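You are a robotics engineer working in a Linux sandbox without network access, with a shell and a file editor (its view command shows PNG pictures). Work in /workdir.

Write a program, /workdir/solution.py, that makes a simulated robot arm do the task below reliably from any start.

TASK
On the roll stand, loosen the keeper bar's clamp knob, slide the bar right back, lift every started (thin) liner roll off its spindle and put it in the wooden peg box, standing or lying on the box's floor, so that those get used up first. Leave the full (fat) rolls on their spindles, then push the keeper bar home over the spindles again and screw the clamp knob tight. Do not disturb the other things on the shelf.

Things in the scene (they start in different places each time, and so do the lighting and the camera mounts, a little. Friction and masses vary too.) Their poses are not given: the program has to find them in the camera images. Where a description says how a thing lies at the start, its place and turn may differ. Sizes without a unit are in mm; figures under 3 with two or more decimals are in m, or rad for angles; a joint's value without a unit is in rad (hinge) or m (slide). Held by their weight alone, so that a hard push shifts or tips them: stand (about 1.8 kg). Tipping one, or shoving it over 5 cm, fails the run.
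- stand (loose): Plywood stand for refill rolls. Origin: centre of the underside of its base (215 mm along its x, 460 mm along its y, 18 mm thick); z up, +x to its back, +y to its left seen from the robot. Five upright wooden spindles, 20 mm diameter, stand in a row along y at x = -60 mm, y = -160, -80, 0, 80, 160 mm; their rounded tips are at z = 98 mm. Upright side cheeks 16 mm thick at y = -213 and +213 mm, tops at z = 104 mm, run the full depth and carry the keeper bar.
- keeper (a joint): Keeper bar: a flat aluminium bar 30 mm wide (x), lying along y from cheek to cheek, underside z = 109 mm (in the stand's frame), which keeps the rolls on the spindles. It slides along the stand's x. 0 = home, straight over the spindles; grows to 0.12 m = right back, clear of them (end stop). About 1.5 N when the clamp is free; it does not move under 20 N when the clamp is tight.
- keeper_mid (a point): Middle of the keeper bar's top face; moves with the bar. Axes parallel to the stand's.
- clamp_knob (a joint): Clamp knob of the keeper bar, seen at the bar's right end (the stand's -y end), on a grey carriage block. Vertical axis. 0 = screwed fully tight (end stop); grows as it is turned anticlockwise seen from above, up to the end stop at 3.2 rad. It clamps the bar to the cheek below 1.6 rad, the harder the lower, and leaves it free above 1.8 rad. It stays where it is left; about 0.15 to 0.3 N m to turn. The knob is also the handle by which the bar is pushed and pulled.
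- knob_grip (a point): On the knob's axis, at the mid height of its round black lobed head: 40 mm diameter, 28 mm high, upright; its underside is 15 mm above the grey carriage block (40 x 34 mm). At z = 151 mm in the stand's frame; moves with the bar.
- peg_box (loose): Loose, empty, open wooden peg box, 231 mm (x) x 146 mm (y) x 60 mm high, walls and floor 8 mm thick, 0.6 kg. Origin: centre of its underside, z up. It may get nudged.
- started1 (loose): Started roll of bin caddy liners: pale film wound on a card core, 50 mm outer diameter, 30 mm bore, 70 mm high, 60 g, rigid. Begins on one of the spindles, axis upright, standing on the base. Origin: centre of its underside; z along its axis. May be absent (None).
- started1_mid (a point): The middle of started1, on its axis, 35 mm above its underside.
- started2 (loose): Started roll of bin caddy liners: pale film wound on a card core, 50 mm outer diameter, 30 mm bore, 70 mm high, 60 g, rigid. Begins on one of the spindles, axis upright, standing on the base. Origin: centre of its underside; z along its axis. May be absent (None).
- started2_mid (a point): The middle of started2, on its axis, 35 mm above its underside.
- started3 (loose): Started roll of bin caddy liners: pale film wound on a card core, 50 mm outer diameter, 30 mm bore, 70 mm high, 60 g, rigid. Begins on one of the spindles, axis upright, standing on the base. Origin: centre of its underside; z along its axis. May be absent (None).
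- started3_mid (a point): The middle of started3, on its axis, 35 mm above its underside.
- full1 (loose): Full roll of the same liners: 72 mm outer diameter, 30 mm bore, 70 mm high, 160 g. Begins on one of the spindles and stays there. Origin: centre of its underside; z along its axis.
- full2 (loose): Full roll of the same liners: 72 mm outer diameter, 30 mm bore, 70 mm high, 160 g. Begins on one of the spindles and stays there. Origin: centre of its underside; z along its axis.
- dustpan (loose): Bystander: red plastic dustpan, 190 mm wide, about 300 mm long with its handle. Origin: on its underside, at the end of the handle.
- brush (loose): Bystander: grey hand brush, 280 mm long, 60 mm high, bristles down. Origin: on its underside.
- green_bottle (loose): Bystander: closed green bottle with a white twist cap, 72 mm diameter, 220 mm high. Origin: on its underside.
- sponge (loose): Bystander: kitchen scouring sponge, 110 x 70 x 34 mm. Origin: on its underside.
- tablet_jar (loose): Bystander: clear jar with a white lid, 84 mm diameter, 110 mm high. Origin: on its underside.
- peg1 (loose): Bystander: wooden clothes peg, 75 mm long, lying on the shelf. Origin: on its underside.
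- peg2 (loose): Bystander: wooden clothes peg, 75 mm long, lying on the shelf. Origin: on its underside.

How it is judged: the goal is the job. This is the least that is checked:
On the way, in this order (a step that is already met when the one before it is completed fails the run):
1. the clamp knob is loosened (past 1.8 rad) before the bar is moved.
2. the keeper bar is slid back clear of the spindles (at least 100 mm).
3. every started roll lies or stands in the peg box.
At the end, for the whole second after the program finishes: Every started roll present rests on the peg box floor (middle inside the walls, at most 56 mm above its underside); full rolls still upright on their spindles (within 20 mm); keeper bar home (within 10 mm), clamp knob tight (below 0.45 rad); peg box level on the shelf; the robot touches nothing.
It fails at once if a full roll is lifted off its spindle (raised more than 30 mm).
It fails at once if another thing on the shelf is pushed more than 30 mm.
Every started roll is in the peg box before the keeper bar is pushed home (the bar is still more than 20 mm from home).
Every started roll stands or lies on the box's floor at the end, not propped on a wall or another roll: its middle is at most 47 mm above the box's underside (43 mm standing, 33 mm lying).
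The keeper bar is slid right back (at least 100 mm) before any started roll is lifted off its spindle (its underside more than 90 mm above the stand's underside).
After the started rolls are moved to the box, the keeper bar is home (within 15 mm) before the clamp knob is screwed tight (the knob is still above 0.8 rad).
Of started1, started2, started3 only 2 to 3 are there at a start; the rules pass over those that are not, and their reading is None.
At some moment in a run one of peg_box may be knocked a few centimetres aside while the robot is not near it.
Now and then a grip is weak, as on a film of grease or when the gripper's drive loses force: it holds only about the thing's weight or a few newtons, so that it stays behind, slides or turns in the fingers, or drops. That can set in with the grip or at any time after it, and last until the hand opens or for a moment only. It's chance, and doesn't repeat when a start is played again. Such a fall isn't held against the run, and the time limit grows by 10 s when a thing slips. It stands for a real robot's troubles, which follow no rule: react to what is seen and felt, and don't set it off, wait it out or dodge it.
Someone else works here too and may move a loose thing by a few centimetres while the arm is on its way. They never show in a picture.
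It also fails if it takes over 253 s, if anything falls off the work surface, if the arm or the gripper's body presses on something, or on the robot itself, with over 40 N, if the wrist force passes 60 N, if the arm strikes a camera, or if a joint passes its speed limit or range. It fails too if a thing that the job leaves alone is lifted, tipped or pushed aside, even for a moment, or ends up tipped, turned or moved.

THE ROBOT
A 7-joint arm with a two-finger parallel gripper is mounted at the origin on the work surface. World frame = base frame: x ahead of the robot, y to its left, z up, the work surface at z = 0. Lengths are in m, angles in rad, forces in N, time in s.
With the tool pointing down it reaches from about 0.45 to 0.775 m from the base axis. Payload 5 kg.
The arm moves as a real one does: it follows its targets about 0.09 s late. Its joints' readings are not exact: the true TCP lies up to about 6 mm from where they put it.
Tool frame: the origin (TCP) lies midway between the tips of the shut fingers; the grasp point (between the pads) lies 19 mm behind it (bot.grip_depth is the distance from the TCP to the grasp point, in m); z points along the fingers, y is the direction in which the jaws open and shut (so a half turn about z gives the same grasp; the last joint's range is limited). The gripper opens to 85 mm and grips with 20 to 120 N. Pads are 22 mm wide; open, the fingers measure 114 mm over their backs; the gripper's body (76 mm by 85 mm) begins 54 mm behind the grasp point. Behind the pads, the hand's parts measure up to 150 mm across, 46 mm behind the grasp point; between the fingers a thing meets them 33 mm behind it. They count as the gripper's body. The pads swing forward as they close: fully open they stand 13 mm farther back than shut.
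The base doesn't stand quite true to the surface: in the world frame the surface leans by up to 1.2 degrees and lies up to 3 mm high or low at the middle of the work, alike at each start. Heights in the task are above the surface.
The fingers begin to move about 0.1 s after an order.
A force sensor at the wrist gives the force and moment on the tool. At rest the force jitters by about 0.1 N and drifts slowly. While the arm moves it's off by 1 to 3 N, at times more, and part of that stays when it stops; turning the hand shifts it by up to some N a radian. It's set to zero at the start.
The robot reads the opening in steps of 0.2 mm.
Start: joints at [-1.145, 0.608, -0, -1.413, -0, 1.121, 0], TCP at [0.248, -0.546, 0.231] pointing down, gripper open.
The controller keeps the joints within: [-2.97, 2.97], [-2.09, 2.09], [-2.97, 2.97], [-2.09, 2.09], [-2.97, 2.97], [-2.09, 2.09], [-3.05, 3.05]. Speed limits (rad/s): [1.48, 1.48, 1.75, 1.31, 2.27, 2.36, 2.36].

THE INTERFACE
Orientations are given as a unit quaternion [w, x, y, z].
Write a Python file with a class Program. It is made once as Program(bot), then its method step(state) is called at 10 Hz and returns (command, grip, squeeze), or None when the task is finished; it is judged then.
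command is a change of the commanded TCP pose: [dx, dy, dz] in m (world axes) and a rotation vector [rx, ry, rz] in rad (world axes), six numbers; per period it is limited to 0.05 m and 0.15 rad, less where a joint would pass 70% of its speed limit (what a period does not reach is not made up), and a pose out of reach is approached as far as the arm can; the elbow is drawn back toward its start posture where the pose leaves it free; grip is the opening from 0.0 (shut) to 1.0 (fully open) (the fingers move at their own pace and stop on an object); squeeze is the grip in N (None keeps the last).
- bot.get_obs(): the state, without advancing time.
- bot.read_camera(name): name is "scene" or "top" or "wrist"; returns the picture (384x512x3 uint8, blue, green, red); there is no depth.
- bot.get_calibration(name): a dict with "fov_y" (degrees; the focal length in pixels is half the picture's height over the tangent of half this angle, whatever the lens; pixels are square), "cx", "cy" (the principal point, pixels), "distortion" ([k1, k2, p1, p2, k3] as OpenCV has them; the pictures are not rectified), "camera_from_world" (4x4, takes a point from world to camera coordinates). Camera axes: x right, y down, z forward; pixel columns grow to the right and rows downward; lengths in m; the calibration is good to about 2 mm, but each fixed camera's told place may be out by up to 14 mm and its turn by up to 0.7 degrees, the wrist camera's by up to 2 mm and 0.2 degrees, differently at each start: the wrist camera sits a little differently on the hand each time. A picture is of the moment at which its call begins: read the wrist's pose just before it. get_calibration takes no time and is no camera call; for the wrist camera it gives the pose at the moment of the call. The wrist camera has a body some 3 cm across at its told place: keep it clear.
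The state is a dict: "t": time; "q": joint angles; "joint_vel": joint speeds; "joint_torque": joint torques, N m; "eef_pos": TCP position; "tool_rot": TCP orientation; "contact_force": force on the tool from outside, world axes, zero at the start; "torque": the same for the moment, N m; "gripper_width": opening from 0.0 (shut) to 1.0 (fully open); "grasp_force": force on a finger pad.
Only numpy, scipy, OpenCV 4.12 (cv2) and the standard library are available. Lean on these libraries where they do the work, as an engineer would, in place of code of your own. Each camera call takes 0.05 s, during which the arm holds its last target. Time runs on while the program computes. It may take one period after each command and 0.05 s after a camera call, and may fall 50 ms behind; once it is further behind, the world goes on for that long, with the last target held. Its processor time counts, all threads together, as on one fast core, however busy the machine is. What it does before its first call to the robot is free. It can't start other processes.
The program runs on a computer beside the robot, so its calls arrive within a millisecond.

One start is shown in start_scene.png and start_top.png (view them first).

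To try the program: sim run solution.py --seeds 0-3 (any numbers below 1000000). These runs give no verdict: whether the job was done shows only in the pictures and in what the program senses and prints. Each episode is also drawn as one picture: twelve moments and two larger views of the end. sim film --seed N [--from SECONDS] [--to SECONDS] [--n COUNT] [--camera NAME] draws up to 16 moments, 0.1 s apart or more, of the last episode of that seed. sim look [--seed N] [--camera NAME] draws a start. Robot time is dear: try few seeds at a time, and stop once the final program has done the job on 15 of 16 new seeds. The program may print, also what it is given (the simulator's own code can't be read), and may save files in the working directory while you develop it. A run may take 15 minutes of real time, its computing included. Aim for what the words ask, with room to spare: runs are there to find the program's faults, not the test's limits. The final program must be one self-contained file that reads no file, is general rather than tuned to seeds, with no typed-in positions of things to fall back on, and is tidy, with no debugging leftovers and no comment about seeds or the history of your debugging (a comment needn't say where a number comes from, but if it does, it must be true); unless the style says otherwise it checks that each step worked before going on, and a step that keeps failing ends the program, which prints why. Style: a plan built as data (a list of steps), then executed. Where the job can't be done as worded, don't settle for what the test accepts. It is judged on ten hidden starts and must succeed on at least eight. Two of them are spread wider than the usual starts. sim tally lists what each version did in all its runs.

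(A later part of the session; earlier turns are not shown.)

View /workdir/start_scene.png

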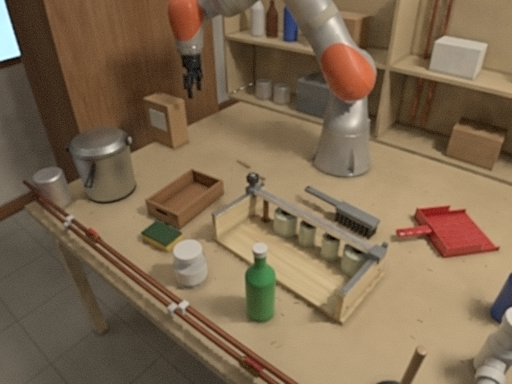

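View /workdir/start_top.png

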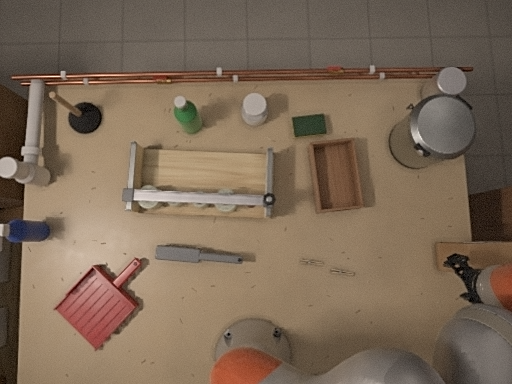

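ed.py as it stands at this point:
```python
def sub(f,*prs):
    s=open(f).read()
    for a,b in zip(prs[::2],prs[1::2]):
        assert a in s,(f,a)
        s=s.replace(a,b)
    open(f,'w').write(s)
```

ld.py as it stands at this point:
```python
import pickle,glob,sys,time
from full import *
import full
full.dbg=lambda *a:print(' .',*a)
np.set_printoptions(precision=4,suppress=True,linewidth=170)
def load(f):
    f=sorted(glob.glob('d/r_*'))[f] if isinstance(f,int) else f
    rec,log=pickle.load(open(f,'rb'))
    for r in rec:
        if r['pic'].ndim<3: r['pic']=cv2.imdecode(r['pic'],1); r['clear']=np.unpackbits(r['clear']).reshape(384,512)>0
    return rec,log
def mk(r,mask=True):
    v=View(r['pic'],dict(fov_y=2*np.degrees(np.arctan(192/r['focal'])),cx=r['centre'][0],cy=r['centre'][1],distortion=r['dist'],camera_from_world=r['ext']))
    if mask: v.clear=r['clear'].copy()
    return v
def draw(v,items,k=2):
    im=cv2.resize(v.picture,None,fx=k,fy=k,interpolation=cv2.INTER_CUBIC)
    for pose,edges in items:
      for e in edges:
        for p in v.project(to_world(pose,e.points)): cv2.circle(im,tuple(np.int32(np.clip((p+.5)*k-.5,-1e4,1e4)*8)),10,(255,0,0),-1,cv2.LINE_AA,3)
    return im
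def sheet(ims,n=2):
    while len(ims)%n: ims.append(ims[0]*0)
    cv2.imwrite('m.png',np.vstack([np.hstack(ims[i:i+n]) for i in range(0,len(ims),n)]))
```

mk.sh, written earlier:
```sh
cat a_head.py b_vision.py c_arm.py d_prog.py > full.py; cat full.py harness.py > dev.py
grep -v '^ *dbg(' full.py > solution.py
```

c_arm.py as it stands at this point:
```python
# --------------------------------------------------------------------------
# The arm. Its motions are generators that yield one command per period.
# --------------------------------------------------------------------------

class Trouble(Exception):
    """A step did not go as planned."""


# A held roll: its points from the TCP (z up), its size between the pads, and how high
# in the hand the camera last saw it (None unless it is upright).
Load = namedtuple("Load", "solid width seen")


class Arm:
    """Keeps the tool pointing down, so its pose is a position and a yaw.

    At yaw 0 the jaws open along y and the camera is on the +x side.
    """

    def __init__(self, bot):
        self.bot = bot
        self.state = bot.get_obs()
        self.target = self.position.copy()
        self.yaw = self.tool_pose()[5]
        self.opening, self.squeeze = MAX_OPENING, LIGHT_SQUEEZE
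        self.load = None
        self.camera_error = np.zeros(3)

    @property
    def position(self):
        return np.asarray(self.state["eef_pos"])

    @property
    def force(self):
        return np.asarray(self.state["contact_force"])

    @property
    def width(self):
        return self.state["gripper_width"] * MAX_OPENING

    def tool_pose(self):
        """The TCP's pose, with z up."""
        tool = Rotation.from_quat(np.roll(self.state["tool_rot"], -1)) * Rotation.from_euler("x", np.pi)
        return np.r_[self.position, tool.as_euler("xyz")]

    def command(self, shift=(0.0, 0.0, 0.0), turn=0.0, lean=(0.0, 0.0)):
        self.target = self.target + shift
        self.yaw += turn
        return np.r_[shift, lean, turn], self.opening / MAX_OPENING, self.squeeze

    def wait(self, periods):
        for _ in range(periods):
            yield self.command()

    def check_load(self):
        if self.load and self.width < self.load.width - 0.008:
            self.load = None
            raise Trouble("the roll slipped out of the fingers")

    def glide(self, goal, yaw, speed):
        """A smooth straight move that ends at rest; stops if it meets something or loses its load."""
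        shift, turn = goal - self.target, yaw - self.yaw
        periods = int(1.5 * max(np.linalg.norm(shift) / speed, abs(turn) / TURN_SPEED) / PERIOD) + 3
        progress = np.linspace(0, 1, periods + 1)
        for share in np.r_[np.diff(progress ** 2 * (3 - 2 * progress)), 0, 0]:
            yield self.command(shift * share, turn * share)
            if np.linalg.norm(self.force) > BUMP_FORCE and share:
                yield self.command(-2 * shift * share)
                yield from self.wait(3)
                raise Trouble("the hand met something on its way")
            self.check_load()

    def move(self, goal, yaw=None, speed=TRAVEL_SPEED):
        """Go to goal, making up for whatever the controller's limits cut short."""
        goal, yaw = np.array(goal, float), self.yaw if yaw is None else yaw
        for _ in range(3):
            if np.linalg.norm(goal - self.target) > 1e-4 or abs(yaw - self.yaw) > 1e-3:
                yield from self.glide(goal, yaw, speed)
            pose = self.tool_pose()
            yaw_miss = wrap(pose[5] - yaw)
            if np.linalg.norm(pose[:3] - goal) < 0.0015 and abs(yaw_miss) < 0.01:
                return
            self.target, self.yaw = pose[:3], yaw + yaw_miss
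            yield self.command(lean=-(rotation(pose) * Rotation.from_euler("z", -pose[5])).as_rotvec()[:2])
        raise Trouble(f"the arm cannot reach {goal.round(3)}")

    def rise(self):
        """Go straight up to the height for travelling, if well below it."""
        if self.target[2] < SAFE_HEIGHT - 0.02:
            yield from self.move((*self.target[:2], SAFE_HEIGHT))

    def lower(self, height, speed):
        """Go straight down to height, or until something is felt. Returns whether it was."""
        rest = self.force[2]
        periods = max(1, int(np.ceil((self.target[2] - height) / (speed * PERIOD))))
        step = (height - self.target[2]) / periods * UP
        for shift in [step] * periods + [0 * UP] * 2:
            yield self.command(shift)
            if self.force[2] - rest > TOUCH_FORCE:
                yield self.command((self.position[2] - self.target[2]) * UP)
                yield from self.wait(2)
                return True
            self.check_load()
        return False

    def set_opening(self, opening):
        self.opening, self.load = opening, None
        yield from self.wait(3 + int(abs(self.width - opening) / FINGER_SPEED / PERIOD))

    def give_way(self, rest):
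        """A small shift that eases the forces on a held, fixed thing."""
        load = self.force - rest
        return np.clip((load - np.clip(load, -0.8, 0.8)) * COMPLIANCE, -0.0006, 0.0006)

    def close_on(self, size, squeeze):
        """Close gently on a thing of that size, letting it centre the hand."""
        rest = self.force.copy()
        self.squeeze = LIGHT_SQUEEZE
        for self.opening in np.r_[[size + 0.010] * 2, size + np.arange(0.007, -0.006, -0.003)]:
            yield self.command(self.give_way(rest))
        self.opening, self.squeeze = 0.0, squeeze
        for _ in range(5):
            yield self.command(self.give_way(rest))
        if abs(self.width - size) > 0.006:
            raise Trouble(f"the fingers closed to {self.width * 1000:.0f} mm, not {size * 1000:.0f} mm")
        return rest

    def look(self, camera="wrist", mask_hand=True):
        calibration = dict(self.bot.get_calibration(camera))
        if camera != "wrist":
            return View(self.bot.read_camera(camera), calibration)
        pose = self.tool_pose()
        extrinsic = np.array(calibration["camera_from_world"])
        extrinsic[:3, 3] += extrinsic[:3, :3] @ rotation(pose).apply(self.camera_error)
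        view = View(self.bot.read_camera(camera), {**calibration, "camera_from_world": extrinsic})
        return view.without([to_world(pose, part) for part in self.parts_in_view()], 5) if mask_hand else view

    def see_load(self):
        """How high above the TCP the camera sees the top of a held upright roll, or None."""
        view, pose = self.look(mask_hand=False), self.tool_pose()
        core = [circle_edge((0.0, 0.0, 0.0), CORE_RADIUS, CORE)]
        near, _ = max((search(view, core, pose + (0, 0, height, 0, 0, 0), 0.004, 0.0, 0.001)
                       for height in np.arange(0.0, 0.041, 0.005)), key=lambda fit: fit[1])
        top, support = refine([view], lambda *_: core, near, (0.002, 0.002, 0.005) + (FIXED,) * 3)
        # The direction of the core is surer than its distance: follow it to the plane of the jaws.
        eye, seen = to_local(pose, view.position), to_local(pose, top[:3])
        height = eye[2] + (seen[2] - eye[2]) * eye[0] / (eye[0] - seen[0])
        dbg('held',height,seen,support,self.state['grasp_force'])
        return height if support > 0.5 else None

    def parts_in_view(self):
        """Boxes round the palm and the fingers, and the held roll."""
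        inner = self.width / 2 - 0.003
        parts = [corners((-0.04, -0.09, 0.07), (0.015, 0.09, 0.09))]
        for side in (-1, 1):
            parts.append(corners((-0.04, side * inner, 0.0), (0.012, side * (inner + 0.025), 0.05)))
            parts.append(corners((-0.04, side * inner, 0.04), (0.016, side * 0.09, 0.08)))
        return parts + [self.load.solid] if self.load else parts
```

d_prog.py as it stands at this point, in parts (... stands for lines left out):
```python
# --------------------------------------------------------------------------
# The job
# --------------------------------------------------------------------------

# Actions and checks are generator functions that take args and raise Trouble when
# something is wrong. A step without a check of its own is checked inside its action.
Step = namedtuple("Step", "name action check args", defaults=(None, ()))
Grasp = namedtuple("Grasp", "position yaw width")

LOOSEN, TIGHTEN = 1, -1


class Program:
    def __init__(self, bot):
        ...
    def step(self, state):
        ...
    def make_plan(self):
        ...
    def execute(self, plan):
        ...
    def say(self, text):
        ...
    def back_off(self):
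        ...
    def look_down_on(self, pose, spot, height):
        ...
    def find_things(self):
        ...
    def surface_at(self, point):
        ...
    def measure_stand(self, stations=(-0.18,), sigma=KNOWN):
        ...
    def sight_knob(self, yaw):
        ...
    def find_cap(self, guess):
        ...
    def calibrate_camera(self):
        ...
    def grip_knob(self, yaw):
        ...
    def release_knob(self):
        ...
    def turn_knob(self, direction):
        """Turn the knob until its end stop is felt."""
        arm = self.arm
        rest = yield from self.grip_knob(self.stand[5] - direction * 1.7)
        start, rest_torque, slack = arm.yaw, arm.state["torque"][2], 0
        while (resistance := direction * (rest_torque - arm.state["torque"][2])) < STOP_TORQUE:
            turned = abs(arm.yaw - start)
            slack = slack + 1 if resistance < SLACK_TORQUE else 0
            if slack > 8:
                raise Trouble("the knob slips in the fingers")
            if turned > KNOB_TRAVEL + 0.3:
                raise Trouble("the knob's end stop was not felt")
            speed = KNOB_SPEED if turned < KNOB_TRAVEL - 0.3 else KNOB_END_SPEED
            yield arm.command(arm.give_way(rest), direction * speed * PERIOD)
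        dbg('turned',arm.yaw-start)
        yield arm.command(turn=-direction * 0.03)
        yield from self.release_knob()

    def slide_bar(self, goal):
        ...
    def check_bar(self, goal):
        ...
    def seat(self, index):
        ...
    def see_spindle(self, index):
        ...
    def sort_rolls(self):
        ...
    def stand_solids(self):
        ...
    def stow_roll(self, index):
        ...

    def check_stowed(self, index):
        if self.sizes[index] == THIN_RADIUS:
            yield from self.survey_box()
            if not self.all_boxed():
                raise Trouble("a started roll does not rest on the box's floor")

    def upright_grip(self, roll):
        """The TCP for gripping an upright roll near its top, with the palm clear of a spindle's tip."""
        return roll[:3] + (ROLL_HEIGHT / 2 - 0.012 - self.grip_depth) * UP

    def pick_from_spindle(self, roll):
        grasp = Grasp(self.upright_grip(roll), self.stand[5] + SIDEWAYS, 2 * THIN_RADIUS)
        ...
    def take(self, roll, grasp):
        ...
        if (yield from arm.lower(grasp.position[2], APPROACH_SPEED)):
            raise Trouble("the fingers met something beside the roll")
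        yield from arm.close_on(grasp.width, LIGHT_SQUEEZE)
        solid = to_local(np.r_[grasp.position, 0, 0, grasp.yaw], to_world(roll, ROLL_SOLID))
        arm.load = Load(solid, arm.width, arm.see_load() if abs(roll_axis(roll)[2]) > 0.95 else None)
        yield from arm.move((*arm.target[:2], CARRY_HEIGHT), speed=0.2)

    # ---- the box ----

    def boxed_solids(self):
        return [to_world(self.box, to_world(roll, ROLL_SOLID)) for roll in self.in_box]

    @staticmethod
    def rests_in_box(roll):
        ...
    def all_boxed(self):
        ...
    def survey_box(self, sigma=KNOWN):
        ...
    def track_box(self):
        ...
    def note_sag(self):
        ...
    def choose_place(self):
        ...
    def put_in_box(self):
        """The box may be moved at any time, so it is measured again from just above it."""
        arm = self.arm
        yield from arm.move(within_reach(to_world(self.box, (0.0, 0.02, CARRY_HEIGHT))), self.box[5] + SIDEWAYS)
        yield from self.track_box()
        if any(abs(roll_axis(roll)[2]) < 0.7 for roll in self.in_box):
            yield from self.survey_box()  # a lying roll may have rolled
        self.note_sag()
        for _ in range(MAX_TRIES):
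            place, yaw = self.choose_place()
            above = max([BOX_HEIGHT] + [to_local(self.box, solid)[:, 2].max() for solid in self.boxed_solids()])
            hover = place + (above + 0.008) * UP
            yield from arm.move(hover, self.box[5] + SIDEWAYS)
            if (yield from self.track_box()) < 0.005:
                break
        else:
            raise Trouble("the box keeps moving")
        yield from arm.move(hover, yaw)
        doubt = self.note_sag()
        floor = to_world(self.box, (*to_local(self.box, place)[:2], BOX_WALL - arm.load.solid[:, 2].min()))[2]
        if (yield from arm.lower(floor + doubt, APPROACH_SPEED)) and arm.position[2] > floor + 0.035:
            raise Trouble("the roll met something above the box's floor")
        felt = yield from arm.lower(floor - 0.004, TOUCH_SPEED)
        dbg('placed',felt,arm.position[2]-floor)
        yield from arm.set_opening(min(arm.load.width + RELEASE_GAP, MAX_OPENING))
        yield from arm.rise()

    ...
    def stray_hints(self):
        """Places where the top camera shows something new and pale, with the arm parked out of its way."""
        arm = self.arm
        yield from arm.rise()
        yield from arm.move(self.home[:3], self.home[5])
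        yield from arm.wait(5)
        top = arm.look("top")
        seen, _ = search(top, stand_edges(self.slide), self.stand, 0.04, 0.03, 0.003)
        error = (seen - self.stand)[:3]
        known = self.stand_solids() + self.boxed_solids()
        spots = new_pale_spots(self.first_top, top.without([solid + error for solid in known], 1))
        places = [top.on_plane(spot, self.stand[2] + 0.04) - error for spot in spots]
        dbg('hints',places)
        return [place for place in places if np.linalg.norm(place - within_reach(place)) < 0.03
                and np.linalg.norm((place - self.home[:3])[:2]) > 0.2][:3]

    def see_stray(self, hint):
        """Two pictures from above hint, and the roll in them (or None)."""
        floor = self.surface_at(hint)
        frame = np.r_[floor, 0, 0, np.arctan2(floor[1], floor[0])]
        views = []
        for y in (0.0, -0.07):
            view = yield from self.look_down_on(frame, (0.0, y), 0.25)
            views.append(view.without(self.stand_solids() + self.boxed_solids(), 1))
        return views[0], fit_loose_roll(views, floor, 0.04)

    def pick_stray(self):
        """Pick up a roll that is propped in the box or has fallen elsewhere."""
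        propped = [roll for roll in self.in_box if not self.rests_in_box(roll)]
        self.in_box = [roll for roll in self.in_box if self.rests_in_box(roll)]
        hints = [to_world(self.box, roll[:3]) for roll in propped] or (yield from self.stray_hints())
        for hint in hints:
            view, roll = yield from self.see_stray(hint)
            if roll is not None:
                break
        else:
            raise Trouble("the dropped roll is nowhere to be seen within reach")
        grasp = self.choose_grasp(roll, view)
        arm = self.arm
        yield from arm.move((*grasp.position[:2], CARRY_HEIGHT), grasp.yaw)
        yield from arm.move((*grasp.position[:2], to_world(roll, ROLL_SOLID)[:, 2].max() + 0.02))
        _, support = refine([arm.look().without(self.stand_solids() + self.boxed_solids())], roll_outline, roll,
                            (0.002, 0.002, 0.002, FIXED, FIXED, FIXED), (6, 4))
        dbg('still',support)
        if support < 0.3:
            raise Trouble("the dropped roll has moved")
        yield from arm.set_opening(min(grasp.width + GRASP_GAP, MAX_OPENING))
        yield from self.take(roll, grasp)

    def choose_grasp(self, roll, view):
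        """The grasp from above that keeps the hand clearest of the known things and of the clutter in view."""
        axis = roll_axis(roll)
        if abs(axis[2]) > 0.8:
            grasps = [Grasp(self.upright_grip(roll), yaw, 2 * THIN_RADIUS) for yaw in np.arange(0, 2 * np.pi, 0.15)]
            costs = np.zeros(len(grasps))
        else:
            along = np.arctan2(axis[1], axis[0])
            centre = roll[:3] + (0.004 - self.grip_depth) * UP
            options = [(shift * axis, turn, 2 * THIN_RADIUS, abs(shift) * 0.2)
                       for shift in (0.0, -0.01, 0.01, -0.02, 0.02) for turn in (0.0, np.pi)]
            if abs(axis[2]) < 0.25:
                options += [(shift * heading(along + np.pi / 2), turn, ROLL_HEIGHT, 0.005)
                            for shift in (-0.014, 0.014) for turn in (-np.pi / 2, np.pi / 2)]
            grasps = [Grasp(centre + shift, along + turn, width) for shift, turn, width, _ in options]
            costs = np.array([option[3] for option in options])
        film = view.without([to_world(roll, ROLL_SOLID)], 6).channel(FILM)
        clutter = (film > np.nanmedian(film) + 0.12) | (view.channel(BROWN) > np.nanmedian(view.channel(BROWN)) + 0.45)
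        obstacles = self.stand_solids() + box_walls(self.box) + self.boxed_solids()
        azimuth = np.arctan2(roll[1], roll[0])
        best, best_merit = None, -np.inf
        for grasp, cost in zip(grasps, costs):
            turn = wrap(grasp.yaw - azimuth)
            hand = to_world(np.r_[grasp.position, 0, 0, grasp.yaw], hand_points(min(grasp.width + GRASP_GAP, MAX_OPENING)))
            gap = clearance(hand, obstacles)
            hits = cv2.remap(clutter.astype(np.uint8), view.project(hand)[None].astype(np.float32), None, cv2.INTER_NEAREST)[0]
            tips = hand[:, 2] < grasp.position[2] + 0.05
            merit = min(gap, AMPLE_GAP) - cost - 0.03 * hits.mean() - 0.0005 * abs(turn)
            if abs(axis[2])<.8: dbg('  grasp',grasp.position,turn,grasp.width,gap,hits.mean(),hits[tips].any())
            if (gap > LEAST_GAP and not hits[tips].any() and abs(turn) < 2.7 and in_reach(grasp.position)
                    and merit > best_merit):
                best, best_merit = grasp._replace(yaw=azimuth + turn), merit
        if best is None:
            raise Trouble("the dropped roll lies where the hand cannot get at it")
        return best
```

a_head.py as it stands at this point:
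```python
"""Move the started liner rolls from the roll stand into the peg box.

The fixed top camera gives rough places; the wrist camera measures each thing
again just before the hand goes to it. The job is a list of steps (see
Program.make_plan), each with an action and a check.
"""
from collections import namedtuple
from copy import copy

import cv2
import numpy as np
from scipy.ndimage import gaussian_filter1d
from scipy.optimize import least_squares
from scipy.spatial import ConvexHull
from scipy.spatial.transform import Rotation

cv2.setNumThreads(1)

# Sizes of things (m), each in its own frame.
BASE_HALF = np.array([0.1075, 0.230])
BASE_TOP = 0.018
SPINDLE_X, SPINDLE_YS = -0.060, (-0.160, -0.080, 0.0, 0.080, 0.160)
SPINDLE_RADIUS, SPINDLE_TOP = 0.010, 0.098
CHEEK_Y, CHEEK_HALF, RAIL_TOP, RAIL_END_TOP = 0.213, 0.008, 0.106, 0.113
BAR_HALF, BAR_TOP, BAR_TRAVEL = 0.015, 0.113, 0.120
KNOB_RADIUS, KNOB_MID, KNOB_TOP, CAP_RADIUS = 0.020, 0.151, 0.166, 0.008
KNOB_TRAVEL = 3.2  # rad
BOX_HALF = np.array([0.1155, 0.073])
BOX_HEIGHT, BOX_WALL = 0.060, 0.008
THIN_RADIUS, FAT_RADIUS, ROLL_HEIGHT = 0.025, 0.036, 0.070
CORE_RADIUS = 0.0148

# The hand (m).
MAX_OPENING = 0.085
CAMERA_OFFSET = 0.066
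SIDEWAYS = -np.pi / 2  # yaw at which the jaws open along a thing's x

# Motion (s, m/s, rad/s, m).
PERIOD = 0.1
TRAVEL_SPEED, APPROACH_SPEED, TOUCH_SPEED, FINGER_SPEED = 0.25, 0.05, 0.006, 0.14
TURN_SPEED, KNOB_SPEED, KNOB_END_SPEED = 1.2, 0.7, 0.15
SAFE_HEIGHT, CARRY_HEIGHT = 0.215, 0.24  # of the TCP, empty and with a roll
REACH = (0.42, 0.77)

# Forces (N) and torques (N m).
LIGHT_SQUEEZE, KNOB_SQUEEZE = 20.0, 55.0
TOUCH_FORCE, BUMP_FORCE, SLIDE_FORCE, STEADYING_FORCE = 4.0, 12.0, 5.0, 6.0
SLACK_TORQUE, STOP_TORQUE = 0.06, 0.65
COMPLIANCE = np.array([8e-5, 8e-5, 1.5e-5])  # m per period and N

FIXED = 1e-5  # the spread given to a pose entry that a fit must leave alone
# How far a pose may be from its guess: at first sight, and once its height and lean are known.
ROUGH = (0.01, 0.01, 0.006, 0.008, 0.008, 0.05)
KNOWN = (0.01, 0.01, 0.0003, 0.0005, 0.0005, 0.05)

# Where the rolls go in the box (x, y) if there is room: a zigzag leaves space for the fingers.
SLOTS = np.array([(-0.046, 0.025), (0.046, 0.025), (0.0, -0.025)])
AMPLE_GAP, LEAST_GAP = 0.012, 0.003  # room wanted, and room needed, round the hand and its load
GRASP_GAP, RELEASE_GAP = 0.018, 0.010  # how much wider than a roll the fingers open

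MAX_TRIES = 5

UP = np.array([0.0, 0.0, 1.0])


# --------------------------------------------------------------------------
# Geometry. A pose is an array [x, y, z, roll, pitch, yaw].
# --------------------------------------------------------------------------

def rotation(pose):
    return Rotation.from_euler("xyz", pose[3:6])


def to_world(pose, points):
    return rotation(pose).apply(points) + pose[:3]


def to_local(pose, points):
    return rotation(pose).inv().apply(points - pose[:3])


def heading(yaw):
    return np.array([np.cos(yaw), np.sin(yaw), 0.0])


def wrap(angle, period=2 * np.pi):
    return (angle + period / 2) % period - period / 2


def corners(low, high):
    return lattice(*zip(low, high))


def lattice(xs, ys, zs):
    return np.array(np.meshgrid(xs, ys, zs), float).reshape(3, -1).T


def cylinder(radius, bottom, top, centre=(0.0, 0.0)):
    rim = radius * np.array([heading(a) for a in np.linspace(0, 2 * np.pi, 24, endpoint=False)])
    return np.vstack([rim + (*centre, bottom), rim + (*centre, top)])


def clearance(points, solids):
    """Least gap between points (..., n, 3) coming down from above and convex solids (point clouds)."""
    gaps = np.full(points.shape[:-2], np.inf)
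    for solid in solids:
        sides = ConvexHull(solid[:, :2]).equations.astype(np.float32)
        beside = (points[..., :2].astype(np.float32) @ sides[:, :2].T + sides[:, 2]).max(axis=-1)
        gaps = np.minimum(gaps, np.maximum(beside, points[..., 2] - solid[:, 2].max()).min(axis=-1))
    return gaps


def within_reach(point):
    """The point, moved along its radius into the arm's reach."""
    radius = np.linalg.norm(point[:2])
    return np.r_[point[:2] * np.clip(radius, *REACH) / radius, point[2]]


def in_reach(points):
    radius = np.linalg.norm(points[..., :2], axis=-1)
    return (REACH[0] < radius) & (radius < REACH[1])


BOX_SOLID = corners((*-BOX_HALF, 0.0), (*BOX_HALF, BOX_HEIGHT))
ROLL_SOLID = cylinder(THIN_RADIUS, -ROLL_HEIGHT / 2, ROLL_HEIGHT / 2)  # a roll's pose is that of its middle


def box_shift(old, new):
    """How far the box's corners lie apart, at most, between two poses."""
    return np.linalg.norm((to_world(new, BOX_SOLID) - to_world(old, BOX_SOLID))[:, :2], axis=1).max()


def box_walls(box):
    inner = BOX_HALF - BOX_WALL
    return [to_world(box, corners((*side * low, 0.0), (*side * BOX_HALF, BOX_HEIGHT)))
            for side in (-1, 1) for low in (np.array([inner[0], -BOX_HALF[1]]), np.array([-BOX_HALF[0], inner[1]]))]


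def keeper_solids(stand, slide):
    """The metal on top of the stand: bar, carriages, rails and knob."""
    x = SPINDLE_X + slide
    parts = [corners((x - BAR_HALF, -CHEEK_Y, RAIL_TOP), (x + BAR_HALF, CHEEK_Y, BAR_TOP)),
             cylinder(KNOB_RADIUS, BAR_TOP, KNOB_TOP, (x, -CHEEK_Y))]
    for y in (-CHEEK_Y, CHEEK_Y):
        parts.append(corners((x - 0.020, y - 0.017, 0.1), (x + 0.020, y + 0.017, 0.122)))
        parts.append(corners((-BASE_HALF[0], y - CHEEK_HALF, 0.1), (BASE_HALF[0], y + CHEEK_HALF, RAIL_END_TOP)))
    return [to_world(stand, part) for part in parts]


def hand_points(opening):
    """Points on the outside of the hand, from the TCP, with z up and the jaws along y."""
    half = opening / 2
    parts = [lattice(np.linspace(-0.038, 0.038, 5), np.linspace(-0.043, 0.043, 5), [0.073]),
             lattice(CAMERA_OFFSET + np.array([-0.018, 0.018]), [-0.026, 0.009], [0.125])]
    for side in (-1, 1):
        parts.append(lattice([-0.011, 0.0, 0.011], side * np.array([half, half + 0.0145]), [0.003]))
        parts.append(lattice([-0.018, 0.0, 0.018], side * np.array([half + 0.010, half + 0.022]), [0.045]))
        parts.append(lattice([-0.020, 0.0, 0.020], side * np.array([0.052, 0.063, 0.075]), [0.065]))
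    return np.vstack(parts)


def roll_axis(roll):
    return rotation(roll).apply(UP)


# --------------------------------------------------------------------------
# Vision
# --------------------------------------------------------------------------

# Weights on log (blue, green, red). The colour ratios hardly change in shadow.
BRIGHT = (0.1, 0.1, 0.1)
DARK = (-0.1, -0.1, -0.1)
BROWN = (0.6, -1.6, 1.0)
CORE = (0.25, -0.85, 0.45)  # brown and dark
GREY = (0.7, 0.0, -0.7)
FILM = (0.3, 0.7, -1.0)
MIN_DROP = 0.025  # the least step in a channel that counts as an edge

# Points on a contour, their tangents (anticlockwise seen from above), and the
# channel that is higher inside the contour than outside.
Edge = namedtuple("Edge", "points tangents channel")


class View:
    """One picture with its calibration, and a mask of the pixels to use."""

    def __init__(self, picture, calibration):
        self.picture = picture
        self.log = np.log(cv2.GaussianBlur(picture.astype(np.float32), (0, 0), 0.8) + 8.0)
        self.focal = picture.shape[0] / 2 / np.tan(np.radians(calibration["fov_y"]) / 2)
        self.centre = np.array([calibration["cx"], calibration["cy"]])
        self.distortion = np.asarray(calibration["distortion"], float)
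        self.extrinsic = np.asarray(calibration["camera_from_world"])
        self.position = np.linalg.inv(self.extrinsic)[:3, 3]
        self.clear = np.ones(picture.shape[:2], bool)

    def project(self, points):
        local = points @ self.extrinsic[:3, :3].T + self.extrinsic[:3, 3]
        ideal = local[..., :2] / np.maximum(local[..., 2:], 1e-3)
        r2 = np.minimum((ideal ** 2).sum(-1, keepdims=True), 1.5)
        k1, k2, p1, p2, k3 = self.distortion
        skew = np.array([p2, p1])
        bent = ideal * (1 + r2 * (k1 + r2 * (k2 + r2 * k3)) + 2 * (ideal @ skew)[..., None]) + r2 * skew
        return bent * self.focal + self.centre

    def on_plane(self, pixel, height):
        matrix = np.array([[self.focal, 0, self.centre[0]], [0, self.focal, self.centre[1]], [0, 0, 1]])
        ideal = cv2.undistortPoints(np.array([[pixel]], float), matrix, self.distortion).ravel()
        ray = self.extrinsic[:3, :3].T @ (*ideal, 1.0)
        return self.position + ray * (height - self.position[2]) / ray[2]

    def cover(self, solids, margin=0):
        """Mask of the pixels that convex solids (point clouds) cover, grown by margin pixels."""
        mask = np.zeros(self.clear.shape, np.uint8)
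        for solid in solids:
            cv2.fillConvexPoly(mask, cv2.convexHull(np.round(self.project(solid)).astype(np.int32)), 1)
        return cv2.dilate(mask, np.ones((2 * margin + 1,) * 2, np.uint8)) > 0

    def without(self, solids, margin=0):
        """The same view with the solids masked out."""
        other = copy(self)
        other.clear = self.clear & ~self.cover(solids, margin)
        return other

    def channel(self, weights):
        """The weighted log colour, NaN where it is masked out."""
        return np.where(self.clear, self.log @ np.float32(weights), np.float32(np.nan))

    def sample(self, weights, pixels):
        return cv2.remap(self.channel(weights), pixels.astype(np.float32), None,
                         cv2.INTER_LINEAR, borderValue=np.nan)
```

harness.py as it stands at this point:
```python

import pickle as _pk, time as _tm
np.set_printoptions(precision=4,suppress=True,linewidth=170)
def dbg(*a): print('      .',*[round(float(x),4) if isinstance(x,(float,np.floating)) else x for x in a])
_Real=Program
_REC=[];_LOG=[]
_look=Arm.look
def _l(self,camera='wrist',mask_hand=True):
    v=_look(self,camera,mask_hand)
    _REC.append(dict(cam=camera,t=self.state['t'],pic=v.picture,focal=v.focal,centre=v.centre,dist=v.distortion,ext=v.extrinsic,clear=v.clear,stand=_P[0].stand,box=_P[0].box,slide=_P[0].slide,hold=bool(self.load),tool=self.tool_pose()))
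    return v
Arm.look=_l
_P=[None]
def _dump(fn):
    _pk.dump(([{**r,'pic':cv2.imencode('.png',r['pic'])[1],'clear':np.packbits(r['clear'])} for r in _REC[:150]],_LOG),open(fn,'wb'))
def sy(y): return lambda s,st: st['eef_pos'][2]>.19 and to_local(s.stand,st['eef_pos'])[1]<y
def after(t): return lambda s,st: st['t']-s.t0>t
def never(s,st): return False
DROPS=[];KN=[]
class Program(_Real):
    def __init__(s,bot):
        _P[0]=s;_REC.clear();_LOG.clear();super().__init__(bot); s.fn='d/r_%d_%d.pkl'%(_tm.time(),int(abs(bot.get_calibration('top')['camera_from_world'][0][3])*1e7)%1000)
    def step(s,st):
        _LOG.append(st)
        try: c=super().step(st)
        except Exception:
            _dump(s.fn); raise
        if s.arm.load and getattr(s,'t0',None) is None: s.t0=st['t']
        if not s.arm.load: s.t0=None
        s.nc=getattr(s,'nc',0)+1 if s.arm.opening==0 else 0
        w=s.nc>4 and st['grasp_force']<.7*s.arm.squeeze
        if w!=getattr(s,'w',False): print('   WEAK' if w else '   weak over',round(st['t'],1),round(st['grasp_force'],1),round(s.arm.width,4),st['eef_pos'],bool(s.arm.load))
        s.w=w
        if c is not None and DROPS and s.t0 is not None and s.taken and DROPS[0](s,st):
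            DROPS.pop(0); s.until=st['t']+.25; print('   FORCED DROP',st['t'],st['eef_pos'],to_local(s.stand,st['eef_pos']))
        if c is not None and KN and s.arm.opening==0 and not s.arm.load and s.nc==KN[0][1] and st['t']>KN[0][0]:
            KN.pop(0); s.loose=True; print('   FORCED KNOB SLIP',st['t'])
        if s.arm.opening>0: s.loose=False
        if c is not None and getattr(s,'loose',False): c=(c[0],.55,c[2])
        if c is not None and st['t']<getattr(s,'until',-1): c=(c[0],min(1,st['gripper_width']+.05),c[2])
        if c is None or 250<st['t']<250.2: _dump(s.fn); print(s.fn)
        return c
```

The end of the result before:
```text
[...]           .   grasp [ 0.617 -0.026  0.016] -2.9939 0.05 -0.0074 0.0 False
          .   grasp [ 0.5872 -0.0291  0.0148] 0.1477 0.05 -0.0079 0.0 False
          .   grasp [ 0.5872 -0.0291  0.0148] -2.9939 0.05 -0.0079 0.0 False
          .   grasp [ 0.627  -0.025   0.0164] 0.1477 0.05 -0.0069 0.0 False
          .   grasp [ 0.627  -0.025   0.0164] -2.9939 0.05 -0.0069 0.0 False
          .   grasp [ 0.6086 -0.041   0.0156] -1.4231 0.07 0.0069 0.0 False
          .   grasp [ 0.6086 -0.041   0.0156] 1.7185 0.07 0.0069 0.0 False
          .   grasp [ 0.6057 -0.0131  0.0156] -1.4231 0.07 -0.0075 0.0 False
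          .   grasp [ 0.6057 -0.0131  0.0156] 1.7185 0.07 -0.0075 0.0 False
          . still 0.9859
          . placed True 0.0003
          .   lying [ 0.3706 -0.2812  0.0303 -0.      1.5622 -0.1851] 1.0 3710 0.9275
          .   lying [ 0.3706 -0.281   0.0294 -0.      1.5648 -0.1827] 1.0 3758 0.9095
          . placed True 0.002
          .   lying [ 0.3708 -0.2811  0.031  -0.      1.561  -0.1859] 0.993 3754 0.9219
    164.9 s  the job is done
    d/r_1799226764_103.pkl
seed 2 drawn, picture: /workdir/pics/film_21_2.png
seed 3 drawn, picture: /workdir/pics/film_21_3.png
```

```bash
cd /workdir; grep held o2.txt | awk '{printf "%s ", $3; if(NR%3==0) print ""}' | head -20 | paste -sd'|'; python3 - <<'E'
from ed import sub
s=open('c_arm.py').read()
a=s.index("class Arm:"); b=s.index("    def rise(")
s=s[:a]+'''class Arm:
    """The tool's attitude is [roll, pitch, yaw].

    At zero it points down, with the jaws along y and the camera on the +x side.
    """

    def __init__(self, bot):
        self.bot = bot
        self.state = bot.get_obs()
        self.target, self.attitude = np.split(self.tool_pose(), 2)
        self.opening, self.squeeze = MAX_OPENING, LIGHT_SQUEEZE
        self.load = None
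        self.camera_error = np.zeros(3)

    @property
    def position(self):
        return np.asarray(self.state["eef_pos"])

    @property
    def force(self):
        return np.asarray(self.state["contact_force"])

    @property
    def twist(self):
        return self.state["torque"][2]

    @property
    def width(self):
        return self.state["gripper_width"] * MAX_OPENING

    def tool_pose(self):
        """The TCP's pose, with z up."""
        tool = Rotation.from_quat(np.roll(self.state["tool_rot"], -1)) * Rotation.from_euler("x", np.pi)
        return np.r_[self.position, tool.as_euler("xyz")]

    def command(self, shift=0.0 * UP, turn=0.0 * UP):
        """One period's command: a change of the target position and of the attitude."""
        before = Rotation.from_euler("xyz", self.attitude)
        self.target, self.attitude = self.target + shift, self.attitude + turn
        spin = (Rotation.from_euler("xyz", self.attitude) * before.inv()).as_rotvec()
        return np.r_[shift, spin], self.opening / MAX_OPENING, self.squeeze

    def wait(self, periods):
        for _ in range(periods):
            yield self.command()

    def grip_is_weak(self):
        return self.state["grasp_force"] < 0.5 * self.squeeze

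    def check_load(self):
        if self.load and self.width < self.load.width - 0.008:
            self.load = None
            raise Trouble("the roll slipped out of the fingers")

    def glide(self, shift, turn, speed):
        """A smooth straight move that ends at rest; stops if it meets something or loses its load."""
        duration = 1.5 * max(np.linalg.norm(shift) / speed, np.linalg.norm(turn) / TURN_SPEED)
        progress = np.linspace(0, 1, int(duration / PERIOD) + 4)
        for share in np.r_[np.diff(progress ** 2 * (3 - 2 * progress)), 0, 0]:
            yield self.command(shift * share, turn * share)
            if np.linalg.norm(self.force) > BUMP_FORCE and share and shift[2] < 0.9 * np.linalg.norm(shift):
                yield self.command(-2 * shift * share)
                yield from self.wait(3)
                raise Trouble("the hand met something on its way")
            self.check_load()

    def move(self, goal, yaw=None, pitch=0.0, speed=TRAVEL_SPEED):
        """Go to goal (turning only if yaw is given), making up for what the controller's limits cut short."""
        attitude = self.attitude if yaw is None else np.array([0.0, pitch, yaw])
        for _ in range(3):
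            shift, turn = goal - self.target, attitude - self.attitude
            if np.linalg.norm(np.r_[shift, turn]) > 1e-4:
                yield from self.glide(shift, turn, speed)
            pose = self.tool_pose()
            miss = wrap(pose[3:] - attitude)
            if np.linalg.norm(pose[:3] - goal) < 0.0015 and np.linalg.norm(miss) < 0.01:
                return
            self.target, self.attitude = pose[:3], attitude + miss
        raise Trouble(f"the arm cannot reach {np.round(goal, 3)}")

'''+s[b:]
open('c_arm.py','w').write(s)
sub('d_prog.py',"start, rest_torque, slack = arm.yaw, arm.state[\"torque\"][2], 0","start, rest_twist, slack = arm.attitude[2], arm.twist, 0",
"(rest_torque - arm.state[\"torque\"][2])","(rest_twist - arm.twist)","abs(arm.yaw - start)","abs(arm.attitude[2] - start)","arm.yaw-start","arm.attitude[2]-start",
"direction * speed * PERIOD)","direction * speed * PERIOD * UP)","turn=-direction * 0.03)","turn=-direction * 0.03 * UP)",
'Grasp = namedtuple("Grasp", "position yaw width")','Grasp = namedtuple("Grasp", "pose width")')
s=open('d_prog.py').read()
a=s.index("    def upright_grip"); b=s.index("    # ---- the box ----")
s=s[:a]+'''    def grasp_at(self, point, yaw, pitch=0.0, width=2 * THIN_RADIUS):
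        """The grasp that has point between the middles of the pads."""
        pose = np.r_[point, 0.0, pitch, yaw]
        return Grasp(np.r_[to_world(pose, -self.grip_depth * UP), pose[3:]], width)

    def pick_from_spindle(self, roll):
        grasp = self.grasp_at(roll[:3] + UPRIGHT_GRIP * UP, self.stand[5] + SIDEWAYS)
        self.arm.opening = 0.075
        yield from self.arm.move(roll[:3] + (ROLL_HEIGHT / 2 + 0.022) * UP, grasp.pose[5])
        again, support = fit_upright([self.arm.look()], roll, 0.012)
        dbg('again',(again-roll)[:3],support)
        if support < 0.5 or np.linalg.norm((again - roll)[:2]) > 0.005:
            yield from self.measure_stand()
            raise Trouble("the roll is not where it was")
        yield from self.take(roll, grasp)

    def take(self, roll, grasp):
        """From straight above: go down, grip the roll and lift it. A poor hold is given up before travelling."""
        arm = self.arm
        if (yield from arm.lower(grasp.pose[2], APPROACH_SPEED)):
            raise Trouble("the fingers met something beside the roll")
        yield from arm.close_on(grasp.width, LIGHT_SQUEEZE)
        if arm.grip_is_weak():
            raise Trouble("the grip is weak")
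        solid = to_local(grasp.pose, to_world(roll, ROLL_SOLID))
        upright = abs(roll_axis(roll) @ rotation(grasp.pose).apply(UP)) > 0.99
        arm.load = Load(solid, arm.width, arm.see_load() if upright else None)
        gripped_at = arm.target[2]
        yield from arm.move((*arm.target[:2], CARRY_HEIGHT), speed=LIFT_SPEED)
        self.note_sag()
        sag = solid[0, 2] - arm.load.solid[0, 2]
        if arm.grip_is_weak() or sag > 0.005:
            yield from arm.lower(gripped_at + max(sag, 0.0) + 0.006, 2 * APPROACH_SPEED)
            arm.load = None
            raise Trouble("the hold on the roll is poor, so it was set down again")

'''+s[b:]
a=s.index("        grasp = self.choose_grasp(roll, view)")
s=s[:a]+'''        grasp = self.choose_grasp(roll, view)
        arm, (x, y, _, _, pitch, yaw) = self.arm, grasp.pose
        arm.opening = min(grasp.width + GRASP_GAP, MAX_OPENING)
        yield from arm.move((x, y, CARRY_HEIGHT), yaw, pitch)
        yield from arm.move((x, y, to_world(roll, ROLL_SOLID)[:, 2].max() + 0.025))
        view = arm.look().without(self.stand_solids() + self.boxed_solids())
        _, support = refine([view], roll_outline, roll, (0.002,) * 3 + (FIXED,) * 3, (6, 4))
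        dbg('still',support)
        if support < 0.3:
            raise Trouble("the dropped roll has moved")
        yield from self.take(roll, grasp)

    def grasp_options(self, roll):
        """Ways to grip a roll, each with a cost (m of clearance) for being less sure."""
        axis, middle = roll_axis(roll), roll[:3] + 0.004 * UP
        if abs(axis[2]) > 0.9:
            for yaw, pitch in product(np.arange(0, 2 * np.pi, 0.15), (0.0, -0.3, 0.3)):
                yield self.grasp_at(roll[:3] + UPRIGHT_GRIP * UP, yaw, pitch), 0.012 * abs(pitch)
            return
        along = np.arctan2(axis[1], axis[0])
        for turn, pitch in product((0.0, np.pi), (0.0, -0.3, 0.3, -0.55, 0.55)):
            for shift in (0.0, -0.01, 0.01, -0.02, 0.02):
                yield self.grasp_at(middle + shift * axis, along + turn, pitch), 0.012 * abs(pitch) + 0.1 * abs(shift)
            if abs(axis[2]) < 0.25:  # by its ends, beside the bore
                yaw = along + turn + np.pi / 2
                for shift in (-0.014, 0.014):
                    yield (self.grasp_at(middle + shift * heading(yaw), yaw, pitch, ROLL_HEIGHT),
                           0.012 * abs(pitch) + 0.003)

    def choose_grasp(self, roll, view):
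        """The grasp that keeps the hand clearest of the known things and of the clutter in view."""
        others = view.without([to_world(roll, ROLL_SOLID)], 6)
        film, brown = others.channel(FILM), others.channel(BROWN)
        clutter = (film > np.nanmedian(film) + 0.12) | (brown > np.nanmedian(brown) + 0.4)
        floors = [self.surface_at(roll[:3]) + corners((-0.1, -0.1, 0.0), (0.1, 0.1, 0.0)),
                  to_world(self.stand, corners((*-BASE_HALF, 0.0), (*BASE_HALF, BASE_TOP))),
                  to_world(self.box, corners((*-BOX_HALF, 0.0), (*BOX_HALF, BOX_WALL)))]
        grasps, costs = zip(*self.grasp_options(roll))
        poses = np.array([grasp.pose for grasp in grasps])
        hands = np.array([to_world(g.pose, hand_points(min(g.width + GRASP_GAP, MAX_OPENING))) for g in grasps])
        gaps = clearance(hands, floors + self.stand_solids() + box_walls(self.box) + self.boxed_solids())
        hits = cv2.remap(clutter.astype(np.uint8), view.project(hands).astype(np.float32), None, cv2.INTER_NEAREST)
        tips_hit = (hits * (hands[..., 2] < poses[:, 2:3] + 0.03)).any(axis=1)
        azimuth = np.arctan2(roll[1], roll[0])
        turns = wrap(poses[:, 5] - azimuth)
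        wrists = np.array([to_world(pose, WRIST_HEIGHT * UP) for pose in poses])
        usable = (gaps > LEAST_GAP) & ~tips_hit & (np.abs(turns) < 2.5) & in_reach(wrists)
        if not usable.any():
            raise Trouble("the dropped roll lies where the hand cannot get at it")
        merits = np.minimum(gaps, AMPLE_GAP) - costs - 0.03 * hits.mean(axis=1) - 0.0005 * np.abs(turns)
        best = np.where(usable, merits, -np.inf).argmax()
        dbg('grasp',poses[best],grasps[best].width,gaps[best],usable.sum())
        return Grasp(np.r_[poses[best, :5], azimuth + turns[best]], grasps[best].width)
'''
open('d_prog.py','w').write(s)
sub('d_prog.py',"within_reach(place)) < 0.03","within_reach(place)) < 0.12","frame, (0.0, y), 0.25)","frame, (0.0, y), 0.26)",
'''        yield from self.track_box()
        if any(''','''        yield from self.track_box()
        if any(''')
sub('a_head.py',"from copy import copy\n","from copy import copy\nfrom itertools import product\n","CAMERA_OFFSET = 0.066\n","CAMERA_OFFSET = 0.066\nWRIST_HEIGHT = 0.30\nUPRIGHT_GRIP = 0.023  # above an upright roll's middle, so that the palm clears a spindle's tip\n",
"TRAVEL_SPEED, APPROACH_SPEED, TOUCH_SPEED, FINGER_SPEED = 0.25, 0.05, 0.006, 0.14","TRAVEL_SPEED, LIFT_SPEED, APPROACH_SPEED, TOUCH_SPEED = 0.28, 0.2, 0.05, 0.006\nFINGER_SPEED = 0.14")
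sub('harness.py',"        if c is not None and DROPS and s.t0 is not None","        if c is not None and DROPS and s.t0 is not None and st['t']>getattr(s,'until',-9)+3")
E
sh mk.sh; cat > t10.py <<'E'
from ld import *
import full
for f,roll,sizes,taken in (('d/r_1799226583_672.pkl',[.793,-.1059,.03,0,1.5635,-.4813],[.036,.025,.025,.025,.036],{1}),('d/r_1799226764_113.pkl',[.4836,-.1268,.0266,0,1.5887,-.7766],[.036,.025,.036,.025,.025],{1})):
    rec,log=load(f); r=rec[-2]; p=Program.__new__(Program); p.stand,p.box,p.slide=r['stand'],r['box'],r['slide'];p.sizes=dict(enumerate(sizes));p.taken=taken;p.in_box=[];p.grip_depth=.0187
    t=time.process_time();print(p.choose_grasp(np.array(roll),mk(r).without(p.stand_solids(),1)),time.process_time()-t)
E
python3 t10.py
```

```text
0.0336 0.0336 0.0336 |0.0333 0.0342 0.0342 |0.0349 0.0351 0.0351 |0.0333 0.0342 0.0344 |0.0346 0.0354 0.0353 |0.0352 0.0356 0.0356 |0.0346 0.0358 0.0359 |0.0355 0.0361 0.0364 |0.0351 0.0361 0.0367 |0.0331 0.0339 0.0339 |0.0354 0.0355 0.0355 |0.0364 0.0363 0.0363 |0.0336 0.0339 0.0339 |0.0349 0.0352 0.0352 |0.0357 0.0361 0.0361 |0.0339 0.0342 0.0337 |0.0346 0.0347 0.035 |0.0349 0.0356 0.0358 
 . grasp [ 0.8156 -0.1177  0.0163  0.     -0.3    -0.4813] 0.05 0.014950507559981487 8
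Grasp(pose=array([ 0.8156, -0.1177,  0.0163,  0.    , -0.3   , -0.4813]), width=0.05) 0.049483854999999854
Traceback (most recent call last):
  File "/workdir/t10.py", line 5, in <module>
    t=time.process_time();print(p.choose_grasp(np.array(roll),mk(r).without(p.stand_solids(),1)),time.process_time()-t)
                                ~~~~~~~~~~~~~~^^^^^^^^^^^^^^^^^^^^^^^^^^^^^^^^^^^^^^^^^^^^^^^^^^
  File "/workdir/full.py", line 1109, in choose_grasp
    raise Trouble("the dropped roll lies where the hand cannot get at it")
full.Trouble: the dropped roll lies where the hand cannot get at it
```

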